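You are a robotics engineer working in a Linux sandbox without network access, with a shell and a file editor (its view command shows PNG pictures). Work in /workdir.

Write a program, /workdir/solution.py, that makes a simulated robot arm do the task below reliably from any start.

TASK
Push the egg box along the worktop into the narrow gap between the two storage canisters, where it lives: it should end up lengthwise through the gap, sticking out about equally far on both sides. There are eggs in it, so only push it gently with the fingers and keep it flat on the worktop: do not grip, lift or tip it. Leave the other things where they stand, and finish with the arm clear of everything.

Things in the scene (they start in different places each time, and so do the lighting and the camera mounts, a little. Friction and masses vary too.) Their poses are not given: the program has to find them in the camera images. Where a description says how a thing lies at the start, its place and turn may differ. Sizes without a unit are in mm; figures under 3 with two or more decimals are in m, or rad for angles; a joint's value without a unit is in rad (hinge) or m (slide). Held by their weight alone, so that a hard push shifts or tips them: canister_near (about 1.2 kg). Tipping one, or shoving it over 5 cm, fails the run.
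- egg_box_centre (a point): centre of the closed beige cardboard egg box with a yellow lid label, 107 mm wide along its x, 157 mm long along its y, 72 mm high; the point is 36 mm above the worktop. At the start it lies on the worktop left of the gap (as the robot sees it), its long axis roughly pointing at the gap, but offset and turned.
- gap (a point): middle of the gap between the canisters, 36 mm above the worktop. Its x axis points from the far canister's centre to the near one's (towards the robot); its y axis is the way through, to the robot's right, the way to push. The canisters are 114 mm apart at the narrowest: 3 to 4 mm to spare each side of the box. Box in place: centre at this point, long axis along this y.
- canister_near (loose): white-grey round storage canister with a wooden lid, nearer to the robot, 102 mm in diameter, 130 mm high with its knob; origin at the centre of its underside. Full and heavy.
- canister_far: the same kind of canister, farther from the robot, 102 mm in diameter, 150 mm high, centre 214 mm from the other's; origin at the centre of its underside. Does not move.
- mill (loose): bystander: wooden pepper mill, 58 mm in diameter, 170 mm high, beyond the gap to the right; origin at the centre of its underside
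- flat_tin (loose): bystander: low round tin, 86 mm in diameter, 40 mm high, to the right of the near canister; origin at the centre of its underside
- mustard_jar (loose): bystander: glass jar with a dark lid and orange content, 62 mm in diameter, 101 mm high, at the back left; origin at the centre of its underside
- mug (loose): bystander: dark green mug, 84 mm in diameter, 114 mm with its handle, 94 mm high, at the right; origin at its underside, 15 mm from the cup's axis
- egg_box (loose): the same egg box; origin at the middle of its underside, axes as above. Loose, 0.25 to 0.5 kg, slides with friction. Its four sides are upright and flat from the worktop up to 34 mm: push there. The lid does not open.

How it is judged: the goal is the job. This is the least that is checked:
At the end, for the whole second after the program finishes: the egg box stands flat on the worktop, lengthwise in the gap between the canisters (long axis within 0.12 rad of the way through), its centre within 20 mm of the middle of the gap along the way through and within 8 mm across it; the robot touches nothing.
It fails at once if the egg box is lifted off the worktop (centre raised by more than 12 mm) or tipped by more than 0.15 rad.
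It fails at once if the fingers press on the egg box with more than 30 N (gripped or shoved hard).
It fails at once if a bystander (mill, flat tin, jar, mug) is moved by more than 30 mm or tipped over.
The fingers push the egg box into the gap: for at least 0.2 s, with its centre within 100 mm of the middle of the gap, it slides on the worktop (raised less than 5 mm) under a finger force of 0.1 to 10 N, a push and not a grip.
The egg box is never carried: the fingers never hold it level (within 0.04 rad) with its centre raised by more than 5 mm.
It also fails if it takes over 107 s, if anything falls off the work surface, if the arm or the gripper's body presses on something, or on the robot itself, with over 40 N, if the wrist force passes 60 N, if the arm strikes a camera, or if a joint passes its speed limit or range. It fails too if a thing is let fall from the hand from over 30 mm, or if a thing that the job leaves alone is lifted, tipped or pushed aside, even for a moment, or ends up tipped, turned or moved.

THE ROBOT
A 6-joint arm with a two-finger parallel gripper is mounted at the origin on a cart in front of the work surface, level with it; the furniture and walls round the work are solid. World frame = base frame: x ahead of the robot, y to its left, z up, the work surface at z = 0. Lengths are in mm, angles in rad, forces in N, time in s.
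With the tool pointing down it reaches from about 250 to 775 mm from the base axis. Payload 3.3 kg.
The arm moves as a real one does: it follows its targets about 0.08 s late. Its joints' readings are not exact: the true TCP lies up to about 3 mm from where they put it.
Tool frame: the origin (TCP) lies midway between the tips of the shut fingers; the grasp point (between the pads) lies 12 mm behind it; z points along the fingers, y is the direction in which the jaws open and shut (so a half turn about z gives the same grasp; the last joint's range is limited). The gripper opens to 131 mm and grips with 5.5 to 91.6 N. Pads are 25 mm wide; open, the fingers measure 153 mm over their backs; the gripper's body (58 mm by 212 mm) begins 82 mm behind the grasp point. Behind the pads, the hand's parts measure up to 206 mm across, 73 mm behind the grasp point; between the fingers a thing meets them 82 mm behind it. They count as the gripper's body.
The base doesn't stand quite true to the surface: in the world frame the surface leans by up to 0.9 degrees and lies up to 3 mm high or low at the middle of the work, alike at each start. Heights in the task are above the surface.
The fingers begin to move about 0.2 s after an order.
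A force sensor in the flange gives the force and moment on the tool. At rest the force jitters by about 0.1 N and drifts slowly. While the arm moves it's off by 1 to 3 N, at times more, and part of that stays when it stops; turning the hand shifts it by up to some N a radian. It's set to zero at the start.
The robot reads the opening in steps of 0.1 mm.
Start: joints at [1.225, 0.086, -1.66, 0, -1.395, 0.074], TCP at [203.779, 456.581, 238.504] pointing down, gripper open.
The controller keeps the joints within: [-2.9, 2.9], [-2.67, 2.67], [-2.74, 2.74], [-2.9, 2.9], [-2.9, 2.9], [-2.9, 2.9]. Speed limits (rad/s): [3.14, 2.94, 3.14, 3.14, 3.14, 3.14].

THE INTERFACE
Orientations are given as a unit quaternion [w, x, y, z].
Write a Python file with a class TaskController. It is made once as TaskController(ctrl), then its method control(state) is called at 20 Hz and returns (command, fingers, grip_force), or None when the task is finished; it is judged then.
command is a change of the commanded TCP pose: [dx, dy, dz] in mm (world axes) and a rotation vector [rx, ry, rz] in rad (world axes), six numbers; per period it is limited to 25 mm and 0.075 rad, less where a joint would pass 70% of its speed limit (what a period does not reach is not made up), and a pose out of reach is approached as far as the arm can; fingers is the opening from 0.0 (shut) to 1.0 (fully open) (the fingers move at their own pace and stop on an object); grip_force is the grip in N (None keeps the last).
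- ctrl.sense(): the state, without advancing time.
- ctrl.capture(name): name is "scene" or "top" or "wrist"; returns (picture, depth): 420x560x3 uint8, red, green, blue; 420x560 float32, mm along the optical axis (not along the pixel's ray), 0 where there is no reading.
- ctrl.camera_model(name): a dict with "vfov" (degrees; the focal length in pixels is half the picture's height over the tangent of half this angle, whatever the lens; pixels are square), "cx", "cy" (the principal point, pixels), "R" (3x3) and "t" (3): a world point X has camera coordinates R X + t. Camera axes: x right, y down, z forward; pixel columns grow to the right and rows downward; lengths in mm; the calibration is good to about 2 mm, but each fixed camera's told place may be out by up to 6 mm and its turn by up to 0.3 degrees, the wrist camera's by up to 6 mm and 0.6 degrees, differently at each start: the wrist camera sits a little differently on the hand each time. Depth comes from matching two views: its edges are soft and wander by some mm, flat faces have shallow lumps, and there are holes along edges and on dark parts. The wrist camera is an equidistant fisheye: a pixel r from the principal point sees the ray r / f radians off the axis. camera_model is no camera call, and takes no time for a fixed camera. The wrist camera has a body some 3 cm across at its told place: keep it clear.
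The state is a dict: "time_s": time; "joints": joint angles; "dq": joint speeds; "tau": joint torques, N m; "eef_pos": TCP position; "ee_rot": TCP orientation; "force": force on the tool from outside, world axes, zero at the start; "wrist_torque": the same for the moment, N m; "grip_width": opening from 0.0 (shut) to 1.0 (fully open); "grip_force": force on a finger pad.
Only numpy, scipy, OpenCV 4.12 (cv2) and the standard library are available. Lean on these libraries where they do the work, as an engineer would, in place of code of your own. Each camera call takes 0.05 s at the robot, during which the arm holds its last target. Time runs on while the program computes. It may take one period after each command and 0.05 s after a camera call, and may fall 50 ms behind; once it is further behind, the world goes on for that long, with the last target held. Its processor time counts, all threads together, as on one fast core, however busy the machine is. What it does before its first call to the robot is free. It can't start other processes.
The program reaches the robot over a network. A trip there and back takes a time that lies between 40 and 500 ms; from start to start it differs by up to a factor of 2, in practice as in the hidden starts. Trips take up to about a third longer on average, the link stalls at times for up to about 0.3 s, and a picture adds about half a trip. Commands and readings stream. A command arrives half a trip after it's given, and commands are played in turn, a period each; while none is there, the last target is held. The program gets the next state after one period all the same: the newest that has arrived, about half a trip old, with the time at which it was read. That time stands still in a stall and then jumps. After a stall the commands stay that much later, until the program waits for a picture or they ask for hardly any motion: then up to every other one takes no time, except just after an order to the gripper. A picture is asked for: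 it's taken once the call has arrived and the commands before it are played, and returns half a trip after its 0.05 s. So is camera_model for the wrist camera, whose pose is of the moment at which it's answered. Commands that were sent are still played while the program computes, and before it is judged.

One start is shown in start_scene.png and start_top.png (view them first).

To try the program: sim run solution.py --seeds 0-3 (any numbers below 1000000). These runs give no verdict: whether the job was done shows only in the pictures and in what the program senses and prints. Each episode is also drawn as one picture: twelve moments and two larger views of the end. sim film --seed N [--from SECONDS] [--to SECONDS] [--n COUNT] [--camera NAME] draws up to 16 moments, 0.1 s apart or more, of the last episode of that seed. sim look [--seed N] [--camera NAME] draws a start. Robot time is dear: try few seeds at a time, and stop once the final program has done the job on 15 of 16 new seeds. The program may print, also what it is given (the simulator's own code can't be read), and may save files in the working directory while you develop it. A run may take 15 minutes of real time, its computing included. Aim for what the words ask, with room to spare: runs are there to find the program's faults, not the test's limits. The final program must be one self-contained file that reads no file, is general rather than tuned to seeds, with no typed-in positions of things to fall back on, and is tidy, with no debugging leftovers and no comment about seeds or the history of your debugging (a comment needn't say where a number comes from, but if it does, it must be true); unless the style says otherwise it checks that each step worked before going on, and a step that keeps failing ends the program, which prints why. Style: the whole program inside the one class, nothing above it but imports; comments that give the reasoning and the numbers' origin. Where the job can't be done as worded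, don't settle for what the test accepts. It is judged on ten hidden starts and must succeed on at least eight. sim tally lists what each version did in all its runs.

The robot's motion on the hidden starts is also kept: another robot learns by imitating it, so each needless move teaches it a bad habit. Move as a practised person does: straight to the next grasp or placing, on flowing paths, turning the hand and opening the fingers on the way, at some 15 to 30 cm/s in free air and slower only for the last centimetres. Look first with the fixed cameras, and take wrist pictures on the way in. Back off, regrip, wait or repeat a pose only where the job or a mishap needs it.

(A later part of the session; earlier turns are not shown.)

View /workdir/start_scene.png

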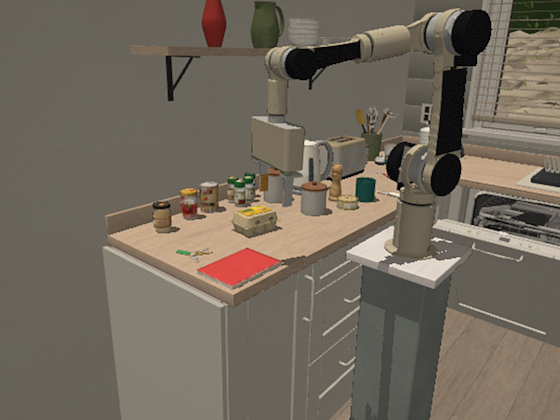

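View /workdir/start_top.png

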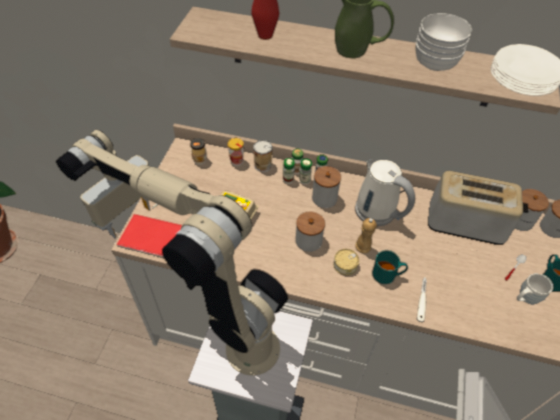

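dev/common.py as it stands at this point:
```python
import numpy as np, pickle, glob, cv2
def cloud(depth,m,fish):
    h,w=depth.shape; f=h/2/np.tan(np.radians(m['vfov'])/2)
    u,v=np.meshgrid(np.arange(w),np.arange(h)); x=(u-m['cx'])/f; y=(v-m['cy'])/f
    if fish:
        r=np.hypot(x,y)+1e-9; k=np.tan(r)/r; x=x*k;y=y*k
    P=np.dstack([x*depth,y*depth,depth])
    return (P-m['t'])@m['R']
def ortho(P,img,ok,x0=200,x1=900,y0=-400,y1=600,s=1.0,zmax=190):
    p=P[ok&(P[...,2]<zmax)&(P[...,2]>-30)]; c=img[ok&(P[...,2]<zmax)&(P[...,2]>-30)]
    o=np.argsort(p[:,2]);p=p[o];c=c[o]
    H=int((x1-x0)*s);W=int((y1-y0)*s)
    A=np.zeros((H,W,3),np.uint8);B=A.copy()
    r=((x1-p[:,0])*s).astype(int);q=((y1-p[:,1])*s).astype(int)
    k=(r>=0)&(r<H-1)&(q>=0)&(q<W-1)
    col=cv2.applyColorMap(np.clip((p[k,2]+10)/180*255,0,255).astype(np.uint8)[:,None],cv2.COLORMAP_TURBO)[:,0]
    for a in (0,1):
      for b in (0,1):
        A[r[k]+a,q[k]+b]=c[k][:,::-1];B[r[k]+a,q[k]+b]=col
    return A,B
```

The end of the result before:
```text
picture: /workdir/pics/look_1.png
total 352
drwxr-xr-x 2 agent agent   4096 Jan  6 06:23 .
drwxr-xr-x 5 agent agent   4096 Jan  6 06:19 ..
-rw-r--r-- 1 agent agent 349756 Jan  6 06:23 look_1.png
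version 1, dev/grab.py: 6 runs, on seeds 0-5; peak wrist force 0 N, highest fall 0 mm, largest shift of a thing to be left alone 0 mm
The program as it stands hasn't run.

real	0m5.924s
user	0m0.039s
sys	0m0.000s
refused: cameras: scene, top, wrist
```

```bash
cd /workdir; for s in $(seq 6 35); do p=$(sim look --seed $s --camera top | awk '{print $2}'); cp $p data/look_top_$s.png; done; python - <<'E'
import cv2,numpy as np
t=[]
for s in range(6,36):
    im=cv2.imread(f'data/look_top_{s}.png'); a=cv2.resize(im[130:290,160:400],None,fx=1.6,fy=1.6,interpolation=cv2.INTER_CUBIC)
    cv2.putText(a,str(s),(5,20),0,.7,(255,255,255),2); t.append(a)
print(im.shape)
cv2.imwrite('dev/a.png',np.vstack([np.hstack(t[i:i+5]) for i in range(0,30,5)]))
E
```

View /workdir/dev/a.png

```text
(420, 560, 3)
```

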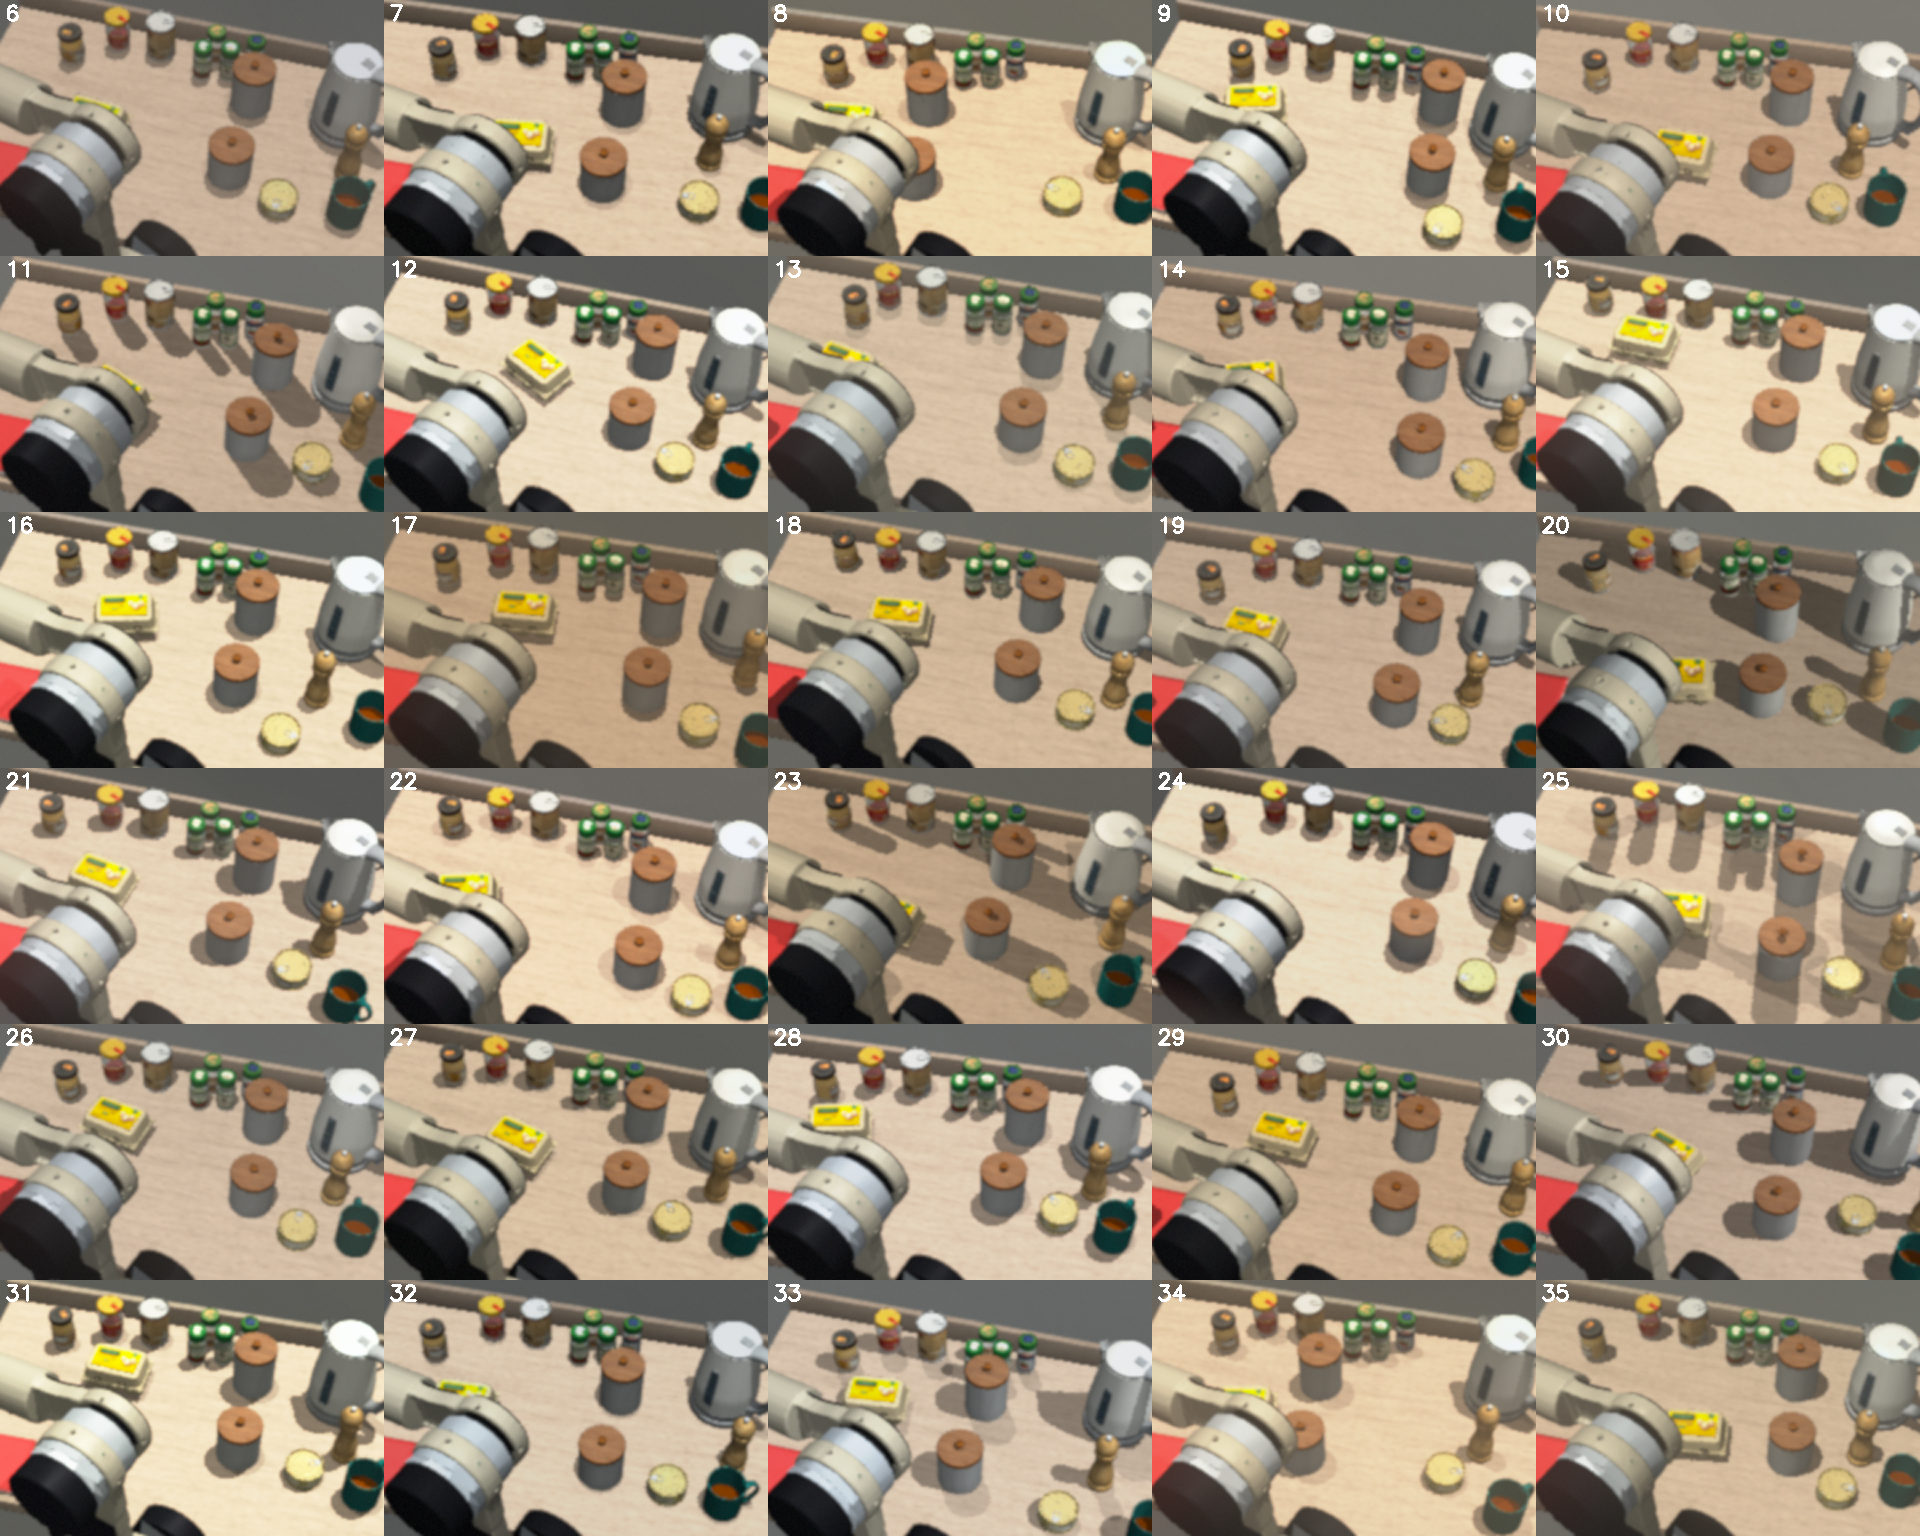

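```bash
cd /workdir/dev; cat > v3.py <<'E'
from common import *
from scipy import ndimage as ndi
np.set_printoptions(precision=1,suppress=True)
fs=sorted(glob.glob('../data/g*.pkl'))
for f in fs:
    d=pickle.load(open(f,'rb')); print(f)
    for n in ['scene','top']:
        img,dep=d[n]; m=d[n+'_m']; P=cloud(dep,m,0); C=-m['R'].T@m['t']
        k=(dep>0)&(abs(P[...,2])<25)&(P[...,0]>380)&(P[...,0]<700)&(P[...,1]>-250)&(P[...,1]<500)
        p=P[k]; A=np.c_[p[:,:2]-[550,100],np.ones(len(p))]; w=np.ones(len(p),bool)
        for t in (12,8,5,4): c=np.linalg.lstsq(A[w],p[w,2],rcond=None)[0]; w=abs(A@c-p[:,2])<t
        print(' ',n,'plane',np.degrees(c[:2]).round(2).tolist(),c[2].round(1))
        H=P[...,2]-(P[...,0]-550)*c[0]-(P[...,1]-100)*c[1]-c[2]
        hsv=cv2.cvtColor(img,cv2.COLOR_RGB2HSV)
        reg=(dep>0)&(P[...,0]>300)&(P[...,0]<830)&(abs(P[...,1])<600)
        for nm,mask in [('yel',(hsv[...,0]>=22)&(hsv[...,0]<=35)&(hsv[...,1]>150)&(hsv[...,2]>90)&(H>30)&(H<130)),('lid',(hsv[...,0]>=4)&(hsv[...,0]<=15)&(hsv[...,1]>90)&(H>80)&(H<170))]:
            L,N=ndi.label(mask&reg,np.ones((3,3)))
            for i in range(1,N+1):
                k=L==i
                if k.sum()>15: print('     ',nm,k.sum(),np.median(P[k],0)[:2],np.percentile(H[k],[20,50,80]),np.median(hsv[k],0))
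E
python v3.py
```

```text
../data/g0_-4623.pkl
  scene plane [0.0, 0.48] -6.4
      yel 89 [616.6 305.4] [57.4 63.2 67.7] [ 23. 190. 201.]
      lid 54 [595.8  -2.4] [127.8 133.1 137.7] [ 12.  128.  120.5]
      lid 163 [399.   10.5] [104.5 109.1 112.2] [ 12. 125. 138.]
      lid 37 [739.2 222.1] [82.3 88.9 95. ] [  8. 125. 124.]
      lid 16 [714.5 425. ] [ 99.4 101.2 101.5] [ 13. 138. 165.]
  top plane [-0.92, -0.1] 13.7
      yel 89 [762.5 302.3] [ 97.5 105.8 110.5] [ 23. 183. 234.]
      yel 280 [605.2 292.7] [71.  74.7 79.4] [ 26. 255. 237.]
      lid 26 [725.3 406.6] [101.9 105.2 109.1] [ 14. 133. 159.]
      lid 18 [752.9 277.7] [ 94.3 108.  112.4] [ 12.  192.5 219. ]
      lid 434 [614.9 -39. ] [121.8 131.4 138.1] [ 13. 129. 166.]
      lid 492 [405.9 -19.1] [ 97.6 104.1 109.1] [ 13. 131. 171.]
../data/g1_-5690.pkl
  scene plane [-0.35, -0.46] 11.2
      yel 82 [456.4 164.8] [65.1 69.3 71. ] [ 25. 189. 230.]
      lid 170 [471.8 -97.7] [ 99.6 106.  111.5] [ 12. 119. 151.]
      lid 27 [741.1 216.9] [83.5 89.4 93. ] [  9. 122.  87.]
  top plane [-0.29, -0.05] 2.7
      yel 94 [762.1 299.4] [ 94.7 103.9 108.4] [ 22.  177.  227.5]
      yel 206 [457.  114.8] [72.2 76.7 81.8] [ 26. 255. 233.]
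      lid 29 [743.5 275.8] [ 90.4  97.3 106. ] [ 11. 163. 147.]
      lid 17 [700.1 417.1] [82.8 85.7 89. ] [ 13. 140. 167.]
      lid 438 [ 693.2 -128.3] [118.9 130.4 137.6] [ 13. 123. 161.]
      lid 481 [ 481.  -133.7] [103.7 111.1 116.3] [ 13. 124. 167.]
../data/g2_-5298.pkl
  scene plane [-1.19, -0.13] -5.6
      yel 94 [494.6 191. ] [69.7 73.  76.1] [ 24. 179. 227.]
      lid 19 [628.5 -72.6] [122.3 126.2 135.9] [ 12. 117. 135.]
      lid 146 [405.9 -82.7] [ 99.6 104.6 108.6] [ 12.  111.  153.5]
      lid 37 [733.1 206.8] [84.2 91.4 99.3] [ 11. 107. 104.]
  top plane [-1.15, 0.18] -1.9
      yel 93 [770.3 302.2] [ 96.2 105.7 110.1] [ 23. 180. 226.]
      yel 133 [525.  151.4] [71.8 76.1 81.6] [ 26. 255. 234.]
      lid 17 [743.  436.2] [86.1 94.1 97.5] [ 14. 141. 173.]
      lid 21 [763.6 277.7] [ 95.3 101.7 109.1] [ 11. 188. 209.]
      lid 430 [ 637.4 -114.6] [124.5 130.5 135. ] [ 13. 124. 159.]
      lid 531 [423.  -95.4] [103.  109.6 114.8] [ 13. 126. 163.]
../data/g3_-4721.pkl
  scene plane [0.53, -0.03] -4.9
      yel 108 [604.8 313.1] [64.7 68.6 70.8] [ 24. 195. 232.]
      lid 188 [613.7 151. ] [120.8 128.3 134. ] [ 12. 128. 150.]
      lid 26 [757.8 205.4] [81.9 84.6 90.6] [  9.  125.5 109.5]
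      lid 55 [378.3 109.8] [103.2 108.3 112.9] [ 12. 128. 156.]
  top plane [-0.4, 0.49] -2.3
      yel 79 [765.1 312.2] [ 92.7  97.4 100.6] [ 22. 192. 224.]
      yel 296 [597.2 323.5] [60.  66.6 71.6] [ 25. 255. 229.]
      lid 30 [746.3 289.4] [86.9 92.2 99.3] [ 10.  142.5 137. ]
      lid 23 [647.1 473.6] [88.  92.2 96.9] [ 14. 147. 168.]
      lid 445 [621.4 139. ] [115.5 124.2 129. ] [ 13. 136. 155.]
      lid 333 [411.1 101. ] [100.6 108.7 115.1] [ 13. 136. 160.]
../data/g4_-5567.pkl
  scene plane [-0.16, -0.23] 1.8
      yel 106 [456.6 241.4] [67.  69.4 73.1] [ 25. 185. 241.]
      lid 40 [638.  -63.1] [125.1 130.1 134.2] [ 12.  124.5 167.5]
      lid 162 [416.  -72.8] [103.9 107.7 110.5] [ 12. 121. 167.]
      lid 37 [748.1 211.2] [83.8 87.8 93.2] [ 10. 119. 108.]
  top plane [-0.67, -0.49] -9.3
      yel 110 [766.9 298.8] [ 96.9 101.1 104.9] [ 25.  179.5 236. ]
      lid 31 [753.6 279.7] [85.1 89.4 99.5] [ 10. 150. 136.]
      lid 455 [ 626.5 -113.1] [119.9 127.9 132.6] [ 13. 129. 181.]
      lid 582 [413.5 -95.4] [102.7 108.1 113.6] [ 13. 130. 186.]
../data/g5_-5229.pkl
  scene plane [-0.35, -0.39] 4.5
      yel 105 [532.  128.3] [68.9 73.  76.1] [ 28. 179. 253.]
      lid 52 [652.8 -63.6] [125.1 130.2 134.7] [ 12.  127.5 169.5]
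      lid 171 [449.7 -59.2] [103.8 110.  115.8] [ 12. 128. 197.]
      lid 45 [748.  213.4] [83.7 90.1 95.7] [ 10. 129.  88.]
  top plane [0.04, -0.37] 3.2
      yel 110 [759.6 299.5] [ 88.7  95.4 100. ] [ 26.  179.  240.5]
      yel 300 [528.1 110.7] [65.5 70.1 75.1] [ 29. 255. 242.]
      lid 440 [ 659.7 -103. ] [116.6 126.1 131.9] [ 13. 135. 192.]
      lid 489 [447.6 -97. ] [ 96.  102.5 106.5] [ 13. 136. 199.]
```

```bash
cd /workdir; cat > dev/ex1.py <<'E'
import numpy as np, pickle
from scipy.spatial.transform import Rotation as Ro
class TaskController:
    def __init__(s, ctrl):
        s.c=ctrl; s.st=ctrl.sense(); s.p=s.st['eef_pos'].copy(); s.R=Ro.from_quat(s.st['ee_rot'],scalar_first=True)
        s.log=[]; s.pics=[]; s.f=1.0; s.g=s.run()
    def control(s,st):
        s.st=st; r=next(s.g,None); s.log.append((st,s.p.copy(),s.R.as_quat()))
        if r is None: pickle.dump((s.log,s.pics),open('/workdir/data/ex1.pkl','wb'))
        return r
    def ori(s,yaw,tilt,head):
        return Ro.from_rotvec(tilt*np.array([np.sin(head),-np.cos(head),0]))*Ro.from_euler('z',yaw)*Ro.from_euler('x',np.pi)
    def move(s,p,R,T):
        p0,R0=s.p.copy(),s.R; rv=(R*R0.inv()).as_rotvec(); n=int(T*20)
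        for i in range(1,n+1):
            u=i/n; u=u*u*(3-2*u); q=p0+u*(np.array(p)-p0); Q=Ro.from_rotvec(u*rv)*R0
            c=np.r_[q-s.p,(Q*s.R.inv()).as_rotvec()]; s.p,s.R=q,Q
            yield c,s.f,None
    def pic(s,names=('wrist',)):
        t=s.st['time_s']
        for n in names:
            a=s.c.capture(n); st=s.c.sense(); m=s.c.camera_model(n); st2=s.c.sense()
            s.pics.append((n,a,m,st,st2,s.p.copy(),s.R.as_quat()))
            print(n,t,st['time_s'],st2['time_s'],(st['eef_pos']-s.p).round(2),(st2['eef_pos']-s.p).round(2),st2['joints'].round(2),st2['grip_width'])
    def run(s):
        H=-np.pi/2
        s.f=.55
        yield from s.move([440,260,230],s.ori(0,.3,H),2); s.pic()
        yield from s.move([510,250,130],s.ori(H,.3,H),2); s.pic()
        yield from s.move([510,290,60],s.ori(H,.45,H),1); s.pic(('wrist','scene'))
E
sim run dev/ex1.py --seeds 2; cd dev; cat > v4.py <<'E'
from common import *
log,pics=pickle.load(open('../data/ex1.pkl','rb'))
rows=[]
for n,(img,dep),m,*_ in pics:
    if n!='wrist': cv2.imwrite('b.png',cv2.resize(img[100:300,150:400,::-1],None,fx=4,fy=4)); continue
    P=cloud(dep,m,1); A,B=ortho(P,img,dep>0,x0=330,x1=830,y0=-250,y1=500,s=1.26)
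    rows.append(np.hstack([cv2.resize(img[...,::-1],None,fx=1.5,fy=1.5),B]))
cv2.imwrite('a.png',np.vstack(rows))
E
python v4.py
```

View /workdir/dev/a.png

View /workdir/dev/b.png

```text
seed 2: ran (8.32 s)
  peaks (forces smoothed over 0.04 s; joint_speed as a share of its limit): {'wrist_N': 1.04, 'joint_speed': 0.36}
  printed:
    wrist 1.925 2.3667 2.525 [0.09 0.01 0.34] [ 0.07 -0.03  0.33] [ 0.75  0.27 -1.52 -0.22 -1.56  0.78] 0.5503735325506938
    wrist 4.5083 4.9583 5.1333 [-0.46  0.07  0.52] [-0.13  0.12  0.44] [ 0.66  0.47 -1.48 -0.24 -1.38  2.3 ] 0.5503735325506938
    wrist 6.15 6.425 6.65 [ 0.13  0.45 -0.72] [-0.03  0.24 -0.63] [ 0.77  0.69 -1.37 -0.32 -1.41  2.44] 0.5503735325506938
    scene 6.15 6.9 6.9 [-0.04  0.22 -0.49] [-0.04  0.22 -0.49] [ 0.77  0.69 -1.37 -0.32 -1.41  2.44] 0.5503735325506938
seed 2 drawn, picture: /workdir/pics/film_7_2.png
1 run
```

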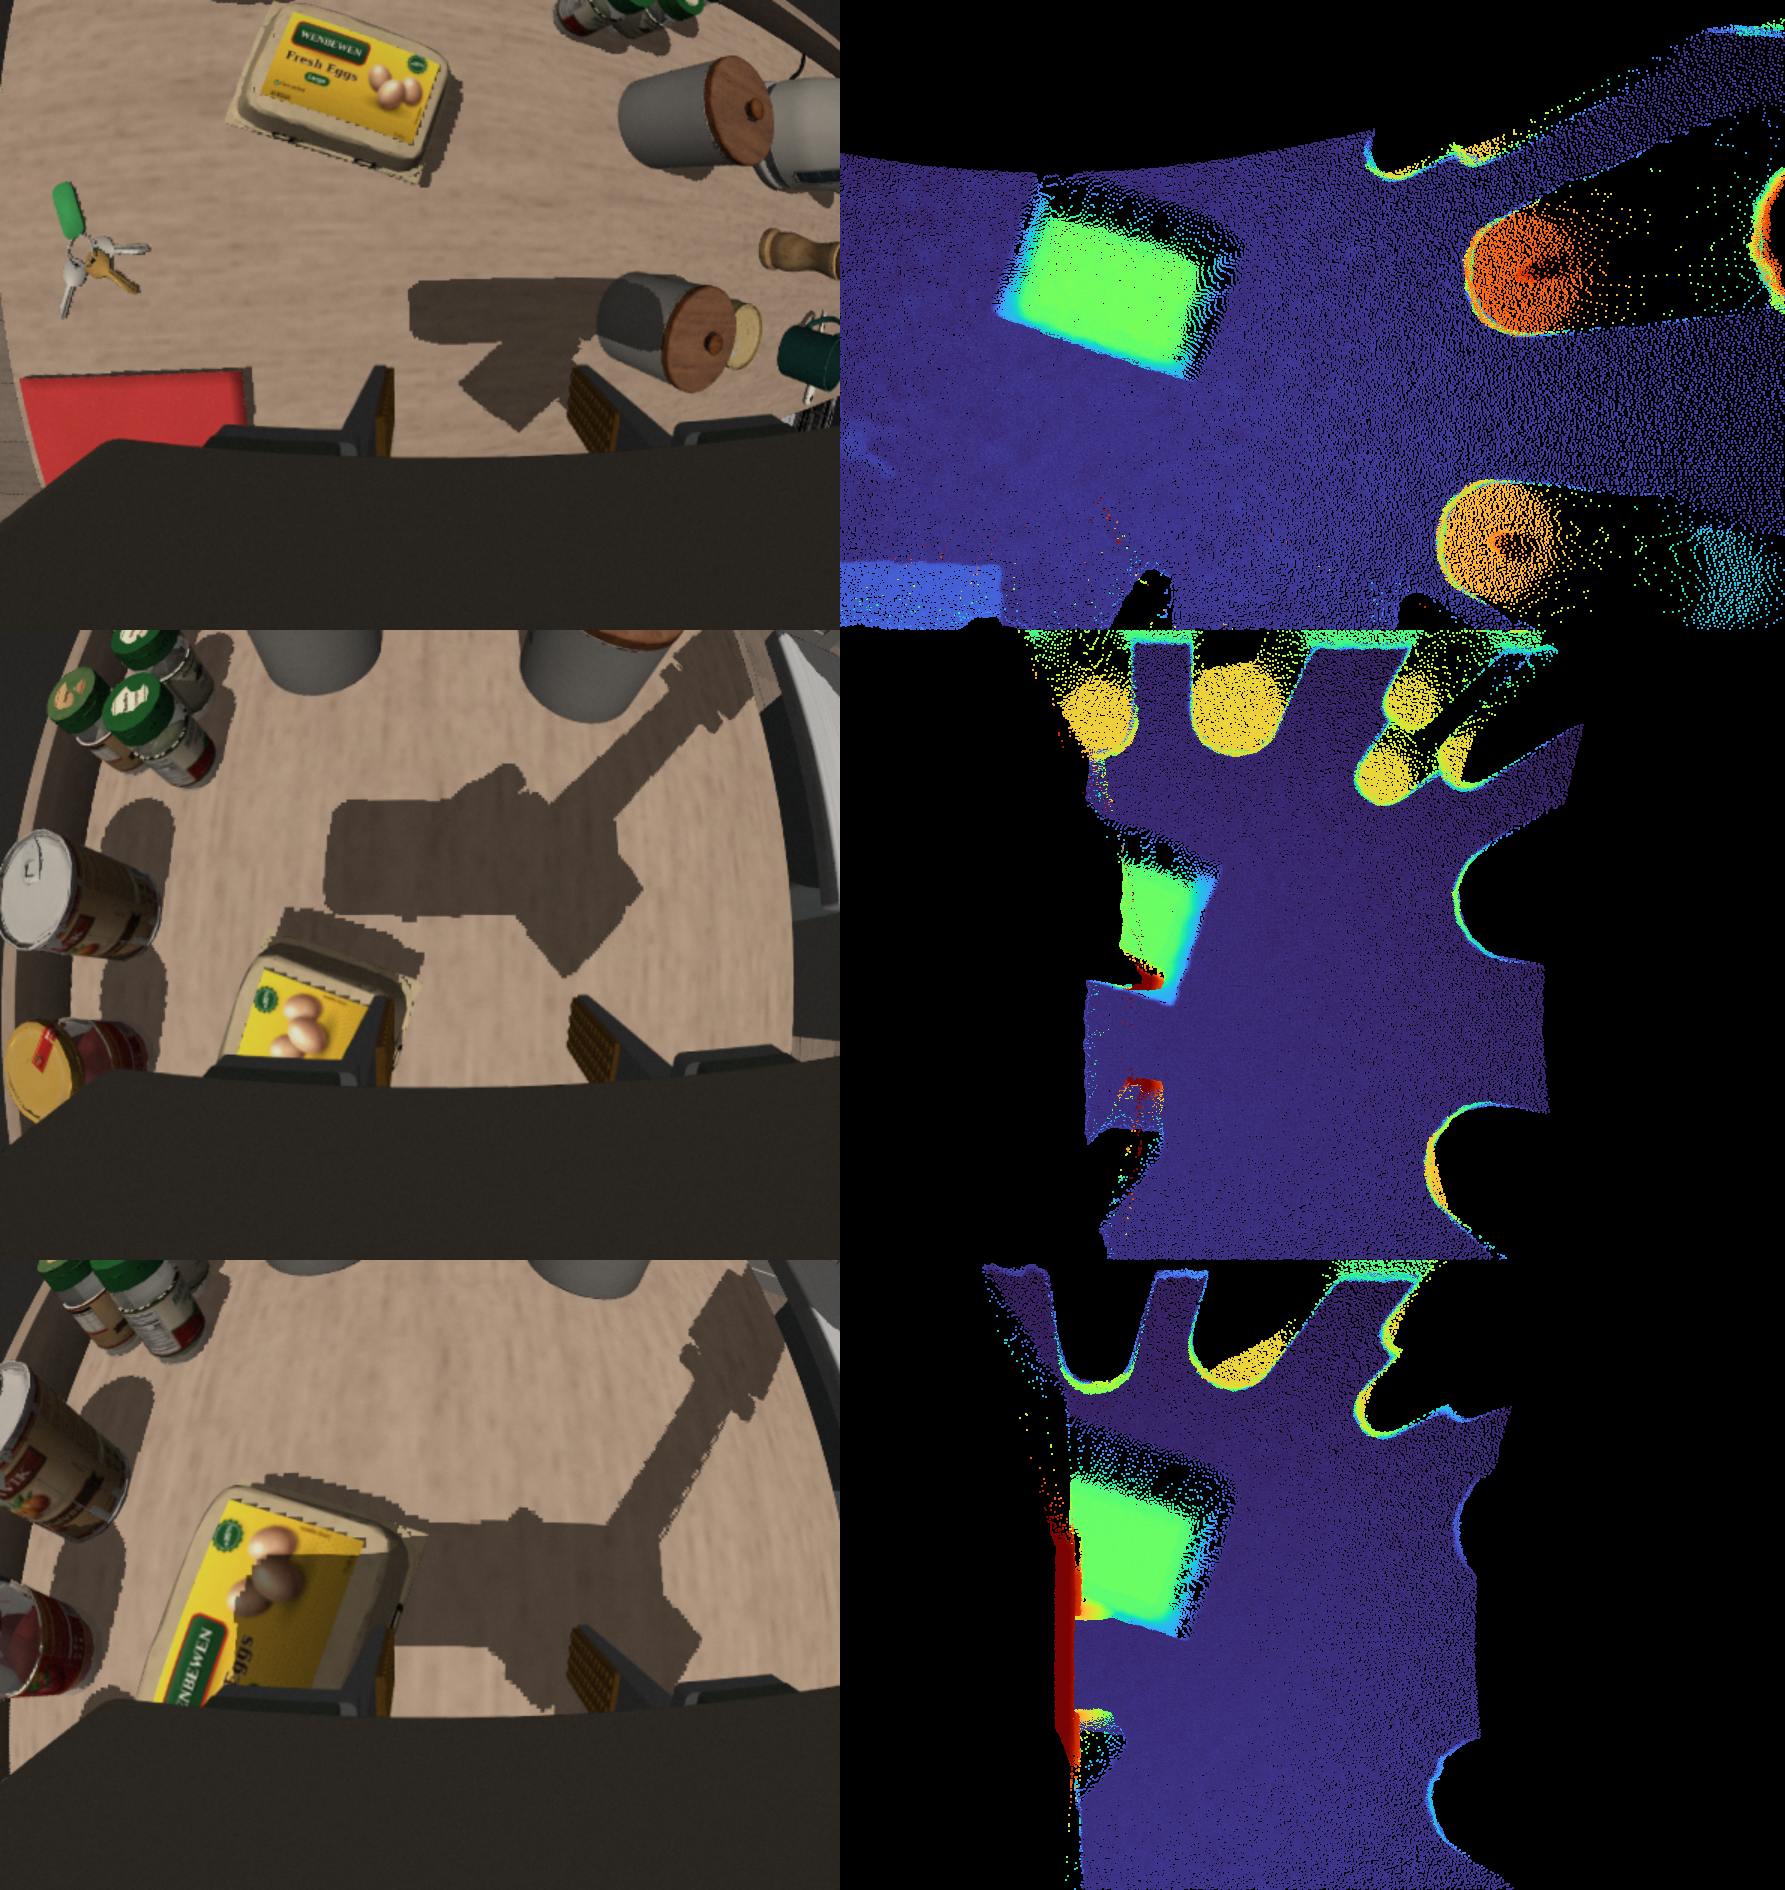

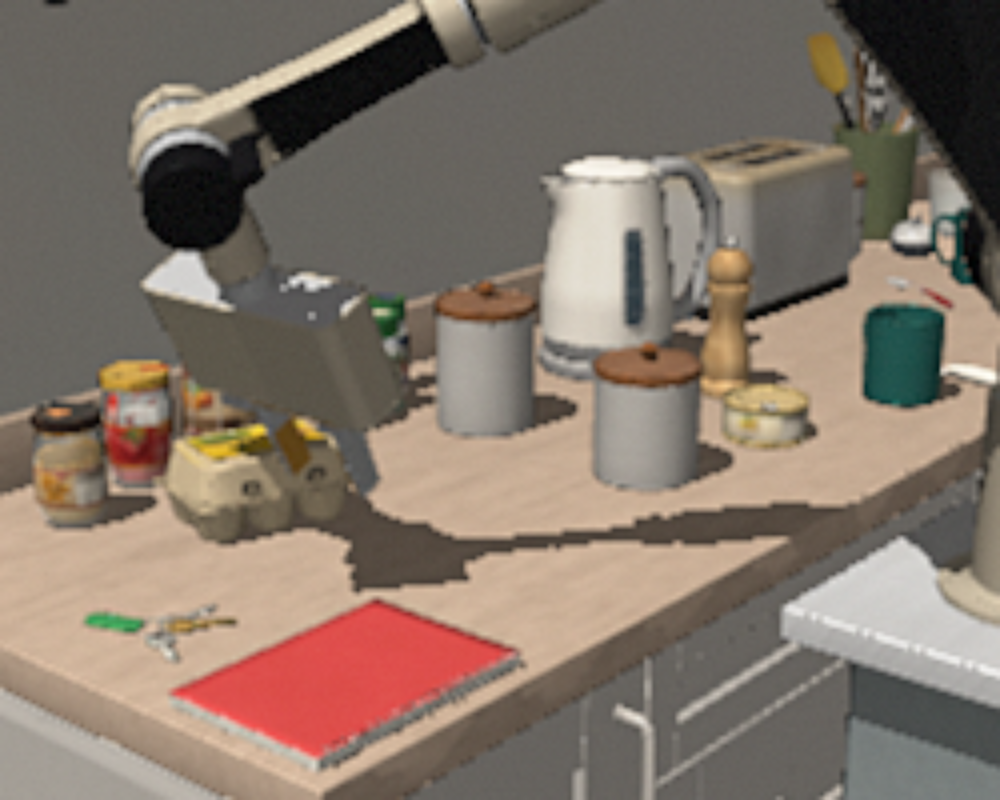

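```bash
cd /workdir/dev; cat >> common.py <<'E'
def proj(X,m):
    c=X@m['R'].T+m['t']; f=210/np.tan(np.radians(m['vfov'])/2)
    r=np.hypot(c[...,0],c[...,1])+1e-9; k=f*np.arctan2(r,c[...,2])/r
    return (c[...,0]*k+m['cx']).astype('f4'),(c[...,1]*k+m['cy']).astype('f4')
def plane(P,dep):
    k=(dep>0)&(abs(P[...,2])<25)&(P[...,0]>380)&(P[...,0]<700)&(P[...,1]>-250)&(P[...,1]<500)
    p=P[k]; A=np.c_[p[:,:2],np.ones(len(p))]; w=np.ones(len(p),bool)
    for t in (8,4,2,2): c=np.linalg.lstsq(A[w],p[w,2],rcond=None)[0]; w=abs(A@c-p[:,2])<t
    return c,(A@c-p[:,2])[w].std()
E
cat > v5.py <<'E'
from common import *
import matplotlib
E
python v5.py; cat > v5.py <<'E'
from common import *
from scipy.optimize import least_squares
from scipy.spatial.transform import Rotation as Ro
np.set_printoptions(precision=2,suppress=True)
log,pics=pickle.load(open('../data/ex1.pkl','rb'))
rows=[]
for n,(img,dep),m,st,st2,*_ in pics[:3]:
    P=cloud(dep,m,1); c,sd=plane(P,dep); H=P[...,2]-P[...,:2]@c[:2]-c[2]
    Rt=Ro.from_quat(st2['ee_rot'],scalar_first=True).as_matrix()
    print('plane',np.degrees(c[:2]),c@[550,100,1],sd,'cam in tool',Rt.T@(-m['R'].T@m['t']-st2['eef_pos']))
    hsv=cv2.cvtColor(img,cv2.COLOR_RGB2HSV); y=(hsv[...,0]>=20)&(hsv[...,0]<=35)&(hsv[...,1]>150)&(H>55)&(H<85)&(P[...,0]<700)
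    print('label h',np.percentile(H[y],[10,50,90]))
    if not rows:
        (cx,cy),wh,a=cv2.minAreaRect(P[y][:,:2].astype('f4')); print(cx,cy,wh,a)
        a=np.radians(a+(90 if wh[0]<wh[1] else 0)); ex=np.array([np.cos(a),np.sin(a)]); ex*=-np.sign(ex[1]); ey=np.array([-ex[1],ex[0]])
    u,v=np.meshgrid(np.arange(-100,100,.25),-np.arange(-70,70,.25)); XY=np.array([cx,cy])+u[...,None]*ex+v[...,None]*ey
    r=[]
    for z in (72,37):
        X=np.dstack([XY,XY@c[:2]+c[2]+z]); o=cv2.remap(img[...,::-1].copy(),*proj(X,m),cv2.INTER_LINEAR)
        cv2.rectangle(o,(400-314,280-214),(400+314,280+214),(255,0,0),1); r.append(o)
    rows.append(np.hstack(r))
    for c0 in ([615,-35],[402,-18]):
        k=(dep>0)&(np.hypot(*(P[...,:2]-c0).transpose(2,0,1))<65)
        w=k&(H>15)&(H<90)&(hsv[...,1]<50)
        if w.sum()<50: continue
        p=P[w][:,:2]
        s=least_squares(lambda x:np.hypot(*(p-x[:2]).T)-x[2],[*c0,50],loss='cauchy'); s2=least_squares(lambda x:np.hypot(*(p-x[:2]).T)-50,[*c0],loss='cauchy')
        R=np.hypot(*(P[...,:2]-s2.x[:2]).transpose(2,0,1))
        print(' can',w.sum(),s.x,s2.x,s.fun.std(),[ (z,np.median(R[k&(abs(H-z)<3)]).round(1).item()) for z in range(10,140,12) if (k&(abs(H-z)<3)).sum()>5])
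        l=k&(R>20)&(R<40)&(H>90)
        if l.any(): print('   lid',np.median(H[l]))
    T=(P-st2['eef_pos'])@Rt; k=(dep>0)&(T[...,2]<3)&(T[...,2]>-100)&(abs(T[...,0])<40)
    if len(rows)==1:
      for z in range(-95,3,6):
        for sg in (-1,1):
          q=T[k&(abs(T[...,2]-z)<3)&(T[...,1]*sg>0)]
          if len(q)>10: print(z,sg,len(q),'x',np.percentile(q[:,0],[5,50,95]),'y',np.percentile(q[:,1],[3,50,97]))
cv2.imwrite('a.png',np.vstack(rows))
E
python v5.py
```

View /workdir/dev/a.png

```text
plane [-0.4  -0.27] -1.2789685206773491 0.8404335673300349 cam in tool [  68.46  -24.49 -184.23]
label h [71.39 72.5  73.62]
602.515625 284.23822021484375 (111.3044204711914, 65.13292694091797) 71.12722778320312
 can 2173 [613.55 -48.06  50.27] [613.47 -47.76] 1.3028382718337288 [(10, 50.1), (22, 50.4), (34, 49.7), (46, 49.4), (58, 49.6), (70, 50.4), (82, 50.4), (94, 50.2), (106, 50.3), (118, 50.5), (130, 40.5)]
   lid 132.75487568791394
 can 2117 [400.36 -23.95  48.64] [399.93 -25.52] 1.214573511221451 [(10, 50.1), (22, 50.0), (34, 49.9), (46, 50.3), (58, 50.0), (70, 49.6), (82, 49.7), (94, 50.6), (106, 51.2), (118, 10.1), (130, 6.5)]
   lid 112.57781407909273
-95 -1 509 x [17.61 19.46 20.43] y [-92.89 -54.24  -7.78]
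-95 1 353 x [17.   18.62 19.7 ] y [ 8.17 50.64 78.83]
-89 -1 733 x [15.65 19.04 19.67] y [-75.94 -51.89 -37.13]
-89 1 553 x [15.04 18.22 18.93] y [28.6  48.67 71.42]
-83 -1 257 x [10.51 18.33 19.25] y [-123.74  -54.18  -32.53]
-83 1 154 x [10.86 16.76 18.26] y [16.75 50.74 84.14]
-77 -1 109 x [ 7.58 14.6  16.78] y [-105.99  -52.18  -20.1 ]
-77 1 92 x [ 7.49 10.45 15.59] y [18.66 44.57 98.47]
-71 -1 77 x [ 4.79  8.05 13.77] y [-110.58  -39.87  -32.21]
-71 1 126 x [ 4.59  7.25 10.99] y [26.09 41.59 94.12]
-65 -1 101 x [ 1.68  7.59 10.9 ] y [-106.07  -39.58  -32.12]
-65 1 147 x [1.63 6.86 8.48] y [24.77 40.02 83.71]
-59 -1 132 x [-0.3   7.76  8.67] y [-93.66 -40.28 -37.89]
-59 1 176 x [-1.07  5.34  7.33] y [32.82 39.22 73.94]
-53 -1 169 x [-3.37  6.38  8.  ] y [-90.23 -40.11 -36.43]
-53 1 175 x [-4.35  3.43  7.59] y [35.64 39.7  86.  ]
-47 -1 245 x [-4.36  5.21  7.93] y [-56.05 -37.33 -35.53]
-47 1 283 x [-6.21  1.27  7.54] y [36.03 38.19 49.91]
-41 -1 149 x [-5.4   7.03  8.09] y [-62.73 -39.38 -35.3 ]
-41 1 222 x [-8.15  2.06  7.64] y [35.99 36.97 49.52]
-35 -1 132 x [-10.22   7.22   8.11] y [-67.74 -39.5  -35.22]
-35 1 193 x [-11.5    0.26   7.62] y [35.95 36.78 56.78]
-29 -1 99 x [-10.33   6.81   8.13] y [-47.9  -38.52 -35.14]
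-29 1 179 x [-12.58   0.86   7.73] y [35.98 36.98 46.51]
-23 -1 79 x [-15.19   6.65   7.85] y [-87.18 -37.61 -35.08]
-23 1 161 x [-12.63  -0.55   7.34] y [35.69 36.87 45.29]
-17 -1 52 x [-14.21   6.7    7.32] y [-78.95 -38.73 -35.38]
-17 1 152 x [-13.87   0.13   7.45] y [35.83 37.08 46.04]
-11 -1 69 x [-14.65   6.11   7.17] y [-53.76 -39.01 -35.32]
-11 1 123 x [-14.58   0.37   7.63] y [36.22 37.39 46.34]
-5 -1 36 x [-22.95   4.3    7.15] y [-93.5  -39.81 -35.78]
-5 1 61 x [-19.75   1.23   7.39] y [36.99 38.18 67.65]
1 -1 12 x [-24.08   3.74   5.52] y [-123.1   -40.44  -36.24]
1 1 35 x [-22.11  -3.93   5.1 ] y [38.53 39.84 51.73]
plane [-0.3   0.25] -4.243295273455704 0.7217462640656147 cam in tool [  68.46  -24.49 -184.22]
label h [71.69 72.7  73.83]
 can 2520 [617.01 -37.15  48.84] [617.26 -38.45] 0.8873877419337792 [(10, 50.1), (22, 49.9), (34, 50.1), (46, 49.9), (58, 50.1), (70, 49.9), (82, 50.1)]
 can 3290 [403.91 -17.12  51.35] [404.47 -15.7 ] 0.9372820222962904 [(10, 50.2), (22, 50.0), (34, 50.1), (46, 50.2), (58, 50.3), (70, 50.0), (82, 50.0), (94, 49.8), (106, 50.6)]
plane [-0.54 -0.14] -3.429390493419782 0.6656314078516193 cam in tool [  68.44  -24.49 -184.22]
label h [71.82 72.69 73.56]
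 can 66 [619.59 -27.06  38.19] [617.46 -39.04] 1.160532859923549 [(10, 51.0)]
 can 952 [403.48 -17.4   49.7 ] [403.48 -17.73] 1.156246197394275 [(10, 50.1), (22, 49.9), (34, 49.9)]
Traceback (most recent call last):
  File "/workdir/dev/v5.py", line 2, in <module>
    import matplotlib
ModuleNotFoundError: No module named 'matplotlib'
```

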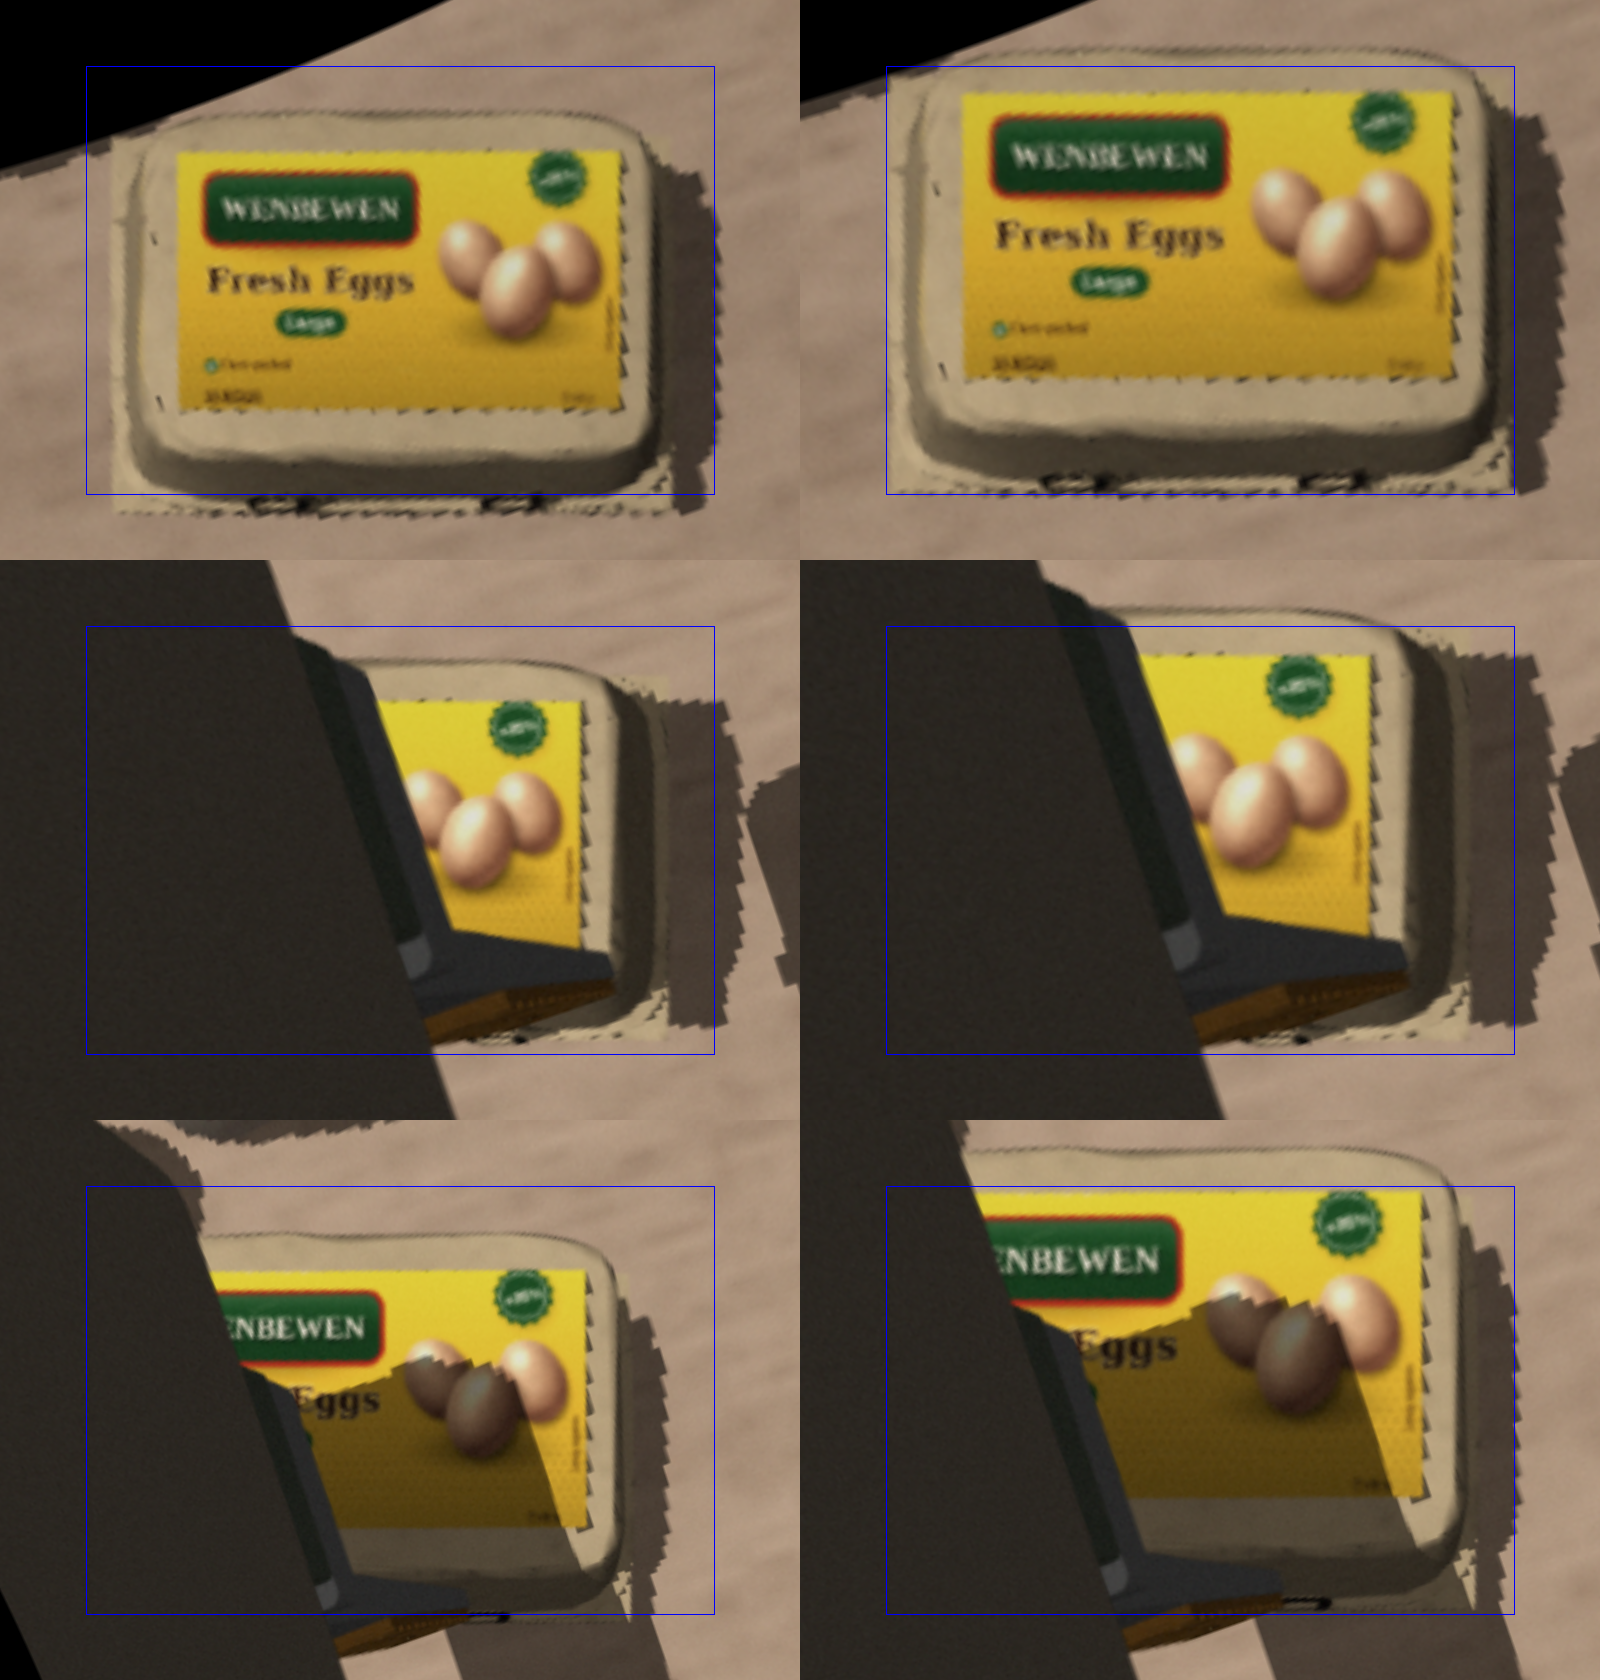

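```bash
cd /workdir/dev; cat > v6.py <<'E'
from common import *
from scipy.optimize import least_squares
from scipy import ndimage as ndi
from scipy.spatial.transform import Rotation as Ro
np.set_printoptions(precision=2,suppress=True)
log,pics=pickle.load(open('../data/ex1.pkl','rb'))
Q=np.array([l[0]['joints'] for l in log]);X=np.array([l[0]['eef_pos'] for l in log]);Z=Ro.from_quat([l[0]['ee_rot'] for l in log],scalar_first=True).as_matrix()[:,:,2]
r=np.c_[np.cos(Q[:,0]),np.sin(Q[:,0]),0*Q[:,0]];up=np.array([0,0,1.])
a=Q[:,1:2];b=Q[:,1:2]-Q[:,2:3]
cols=[0*r+up,r*np.sin(a)+up*np.cos(a),r*np.sin(b)+up*np.cos(b),Z,r*np.cos(b)-up*np.sin(b),r,np.cross(up,r)]
for n in (4,5,7):
  A=np.stack(cols[:n],-1).reshape(-1,n);s=np.linalg.lstsq(A,X.ravel(),rcond=None)[0];print(s,(A@s-X.ravel()).std())
d=pickle.load(open(sorted(glob.glob('../data/g*'))[2],'rb'))
for n in ('top','scene'):
  P=cloud(d[n][1],d[n+'_m'],0);k=(d[n][1]>0)&(P[...,2]>330)&(P[...,0]>520)&(P[...,0]<830)&(abs(P[...,1]-200)<300)
  p=P[k];print(n,np.percentile(p,[.5,3,10,50],axis=0))
n,(img,dep),m,*_=pics[1];P=cloud(dep,m,1);c,_=plane(P,dep);H=P[...,2]-P[...,:2]@c[:2]-c[2]
L,N=ndi.label((dep>0)&(H>90)&(P[...,0]>680)&(P[...,0]<810))
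for i in range(1,N+1):
    k=L==i
    if k.sum()>200: print(np.percentile(P[k][:,0],1),np.median(P[k],0),np.percentile(H[k],[50,90,99]))
for l in log[::6]: print(round(l[0]['time_s'],2),l[0]['force'],l[0]['grip_width'].__round__(2))
E
python v6.py
```

```text
[365.82 467.4  476.   502.61] 11.144042343260326
[406.43 512.62 485.98 504.03  82.67] 11.072373344015611
[264.34 389.77 431.05 343.4   -9.33  39.45 -36.82] 1.661336714993015
top [[649.48 -98.62 457.43]
 [654.47 -91.12 577.69]
 [661.49 -69.62 606.07]
 [719.17 144.06 615.  ]]
scene [[638.16 -98.4  357.42]
 [643.77 -91.93 481.24]
 [651.55 -78.47 577.34]
 [722.99 173.01 634.62]]
705.8268813276928 [725.69  14.86  99.17] [104.78 106.57 107.43]
692.7883101507683 [727.81  62.2   99.58] [105.08 106.52 107.3 ]
731.3349671488959 [760.44 187.67 101.83] [106.84 108.29 109.53]
722.2963722208972 [755.71 291.28 102.92] [107.44 108.72 116.41]
0.0 [0. 0. 0.] 1.0
0.23 [-0.2   0.02 -0.04] 1.0
0.53 [-0.55 -0.09 -0.11] 0.65
0.82 [-0.2   0.11  1.62] 0.55
1.12 [-0.58 -0.47  0.46] 0.55
1.41 [-0.16 -2.2  -1.43] 0.55
1.72 [-0.5  -1.26 -1.17] 0.55
2.64 [-1.43 -0.27  0.46] 0.55
2.93 [-1.68  0.3   0.18] 0.55
3.23 [-1.26 -1.29  0.5 ] 0.55
3.52 [-1.08 -0.08  1.18] 0.55
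3.83 [-2.07  0.14  0.82] 0.55
4.14 [-3.1   0.12  0.26] 0.55
4.43 [-2.56  0.4  -0.08] 0.55
5.35 [-2.27  0.61  0.26] 0.55
5.63 [-2.41  0.29  0.69] 0.55
5.94 [-2.54 -0.06 -0.16] 0.55
```

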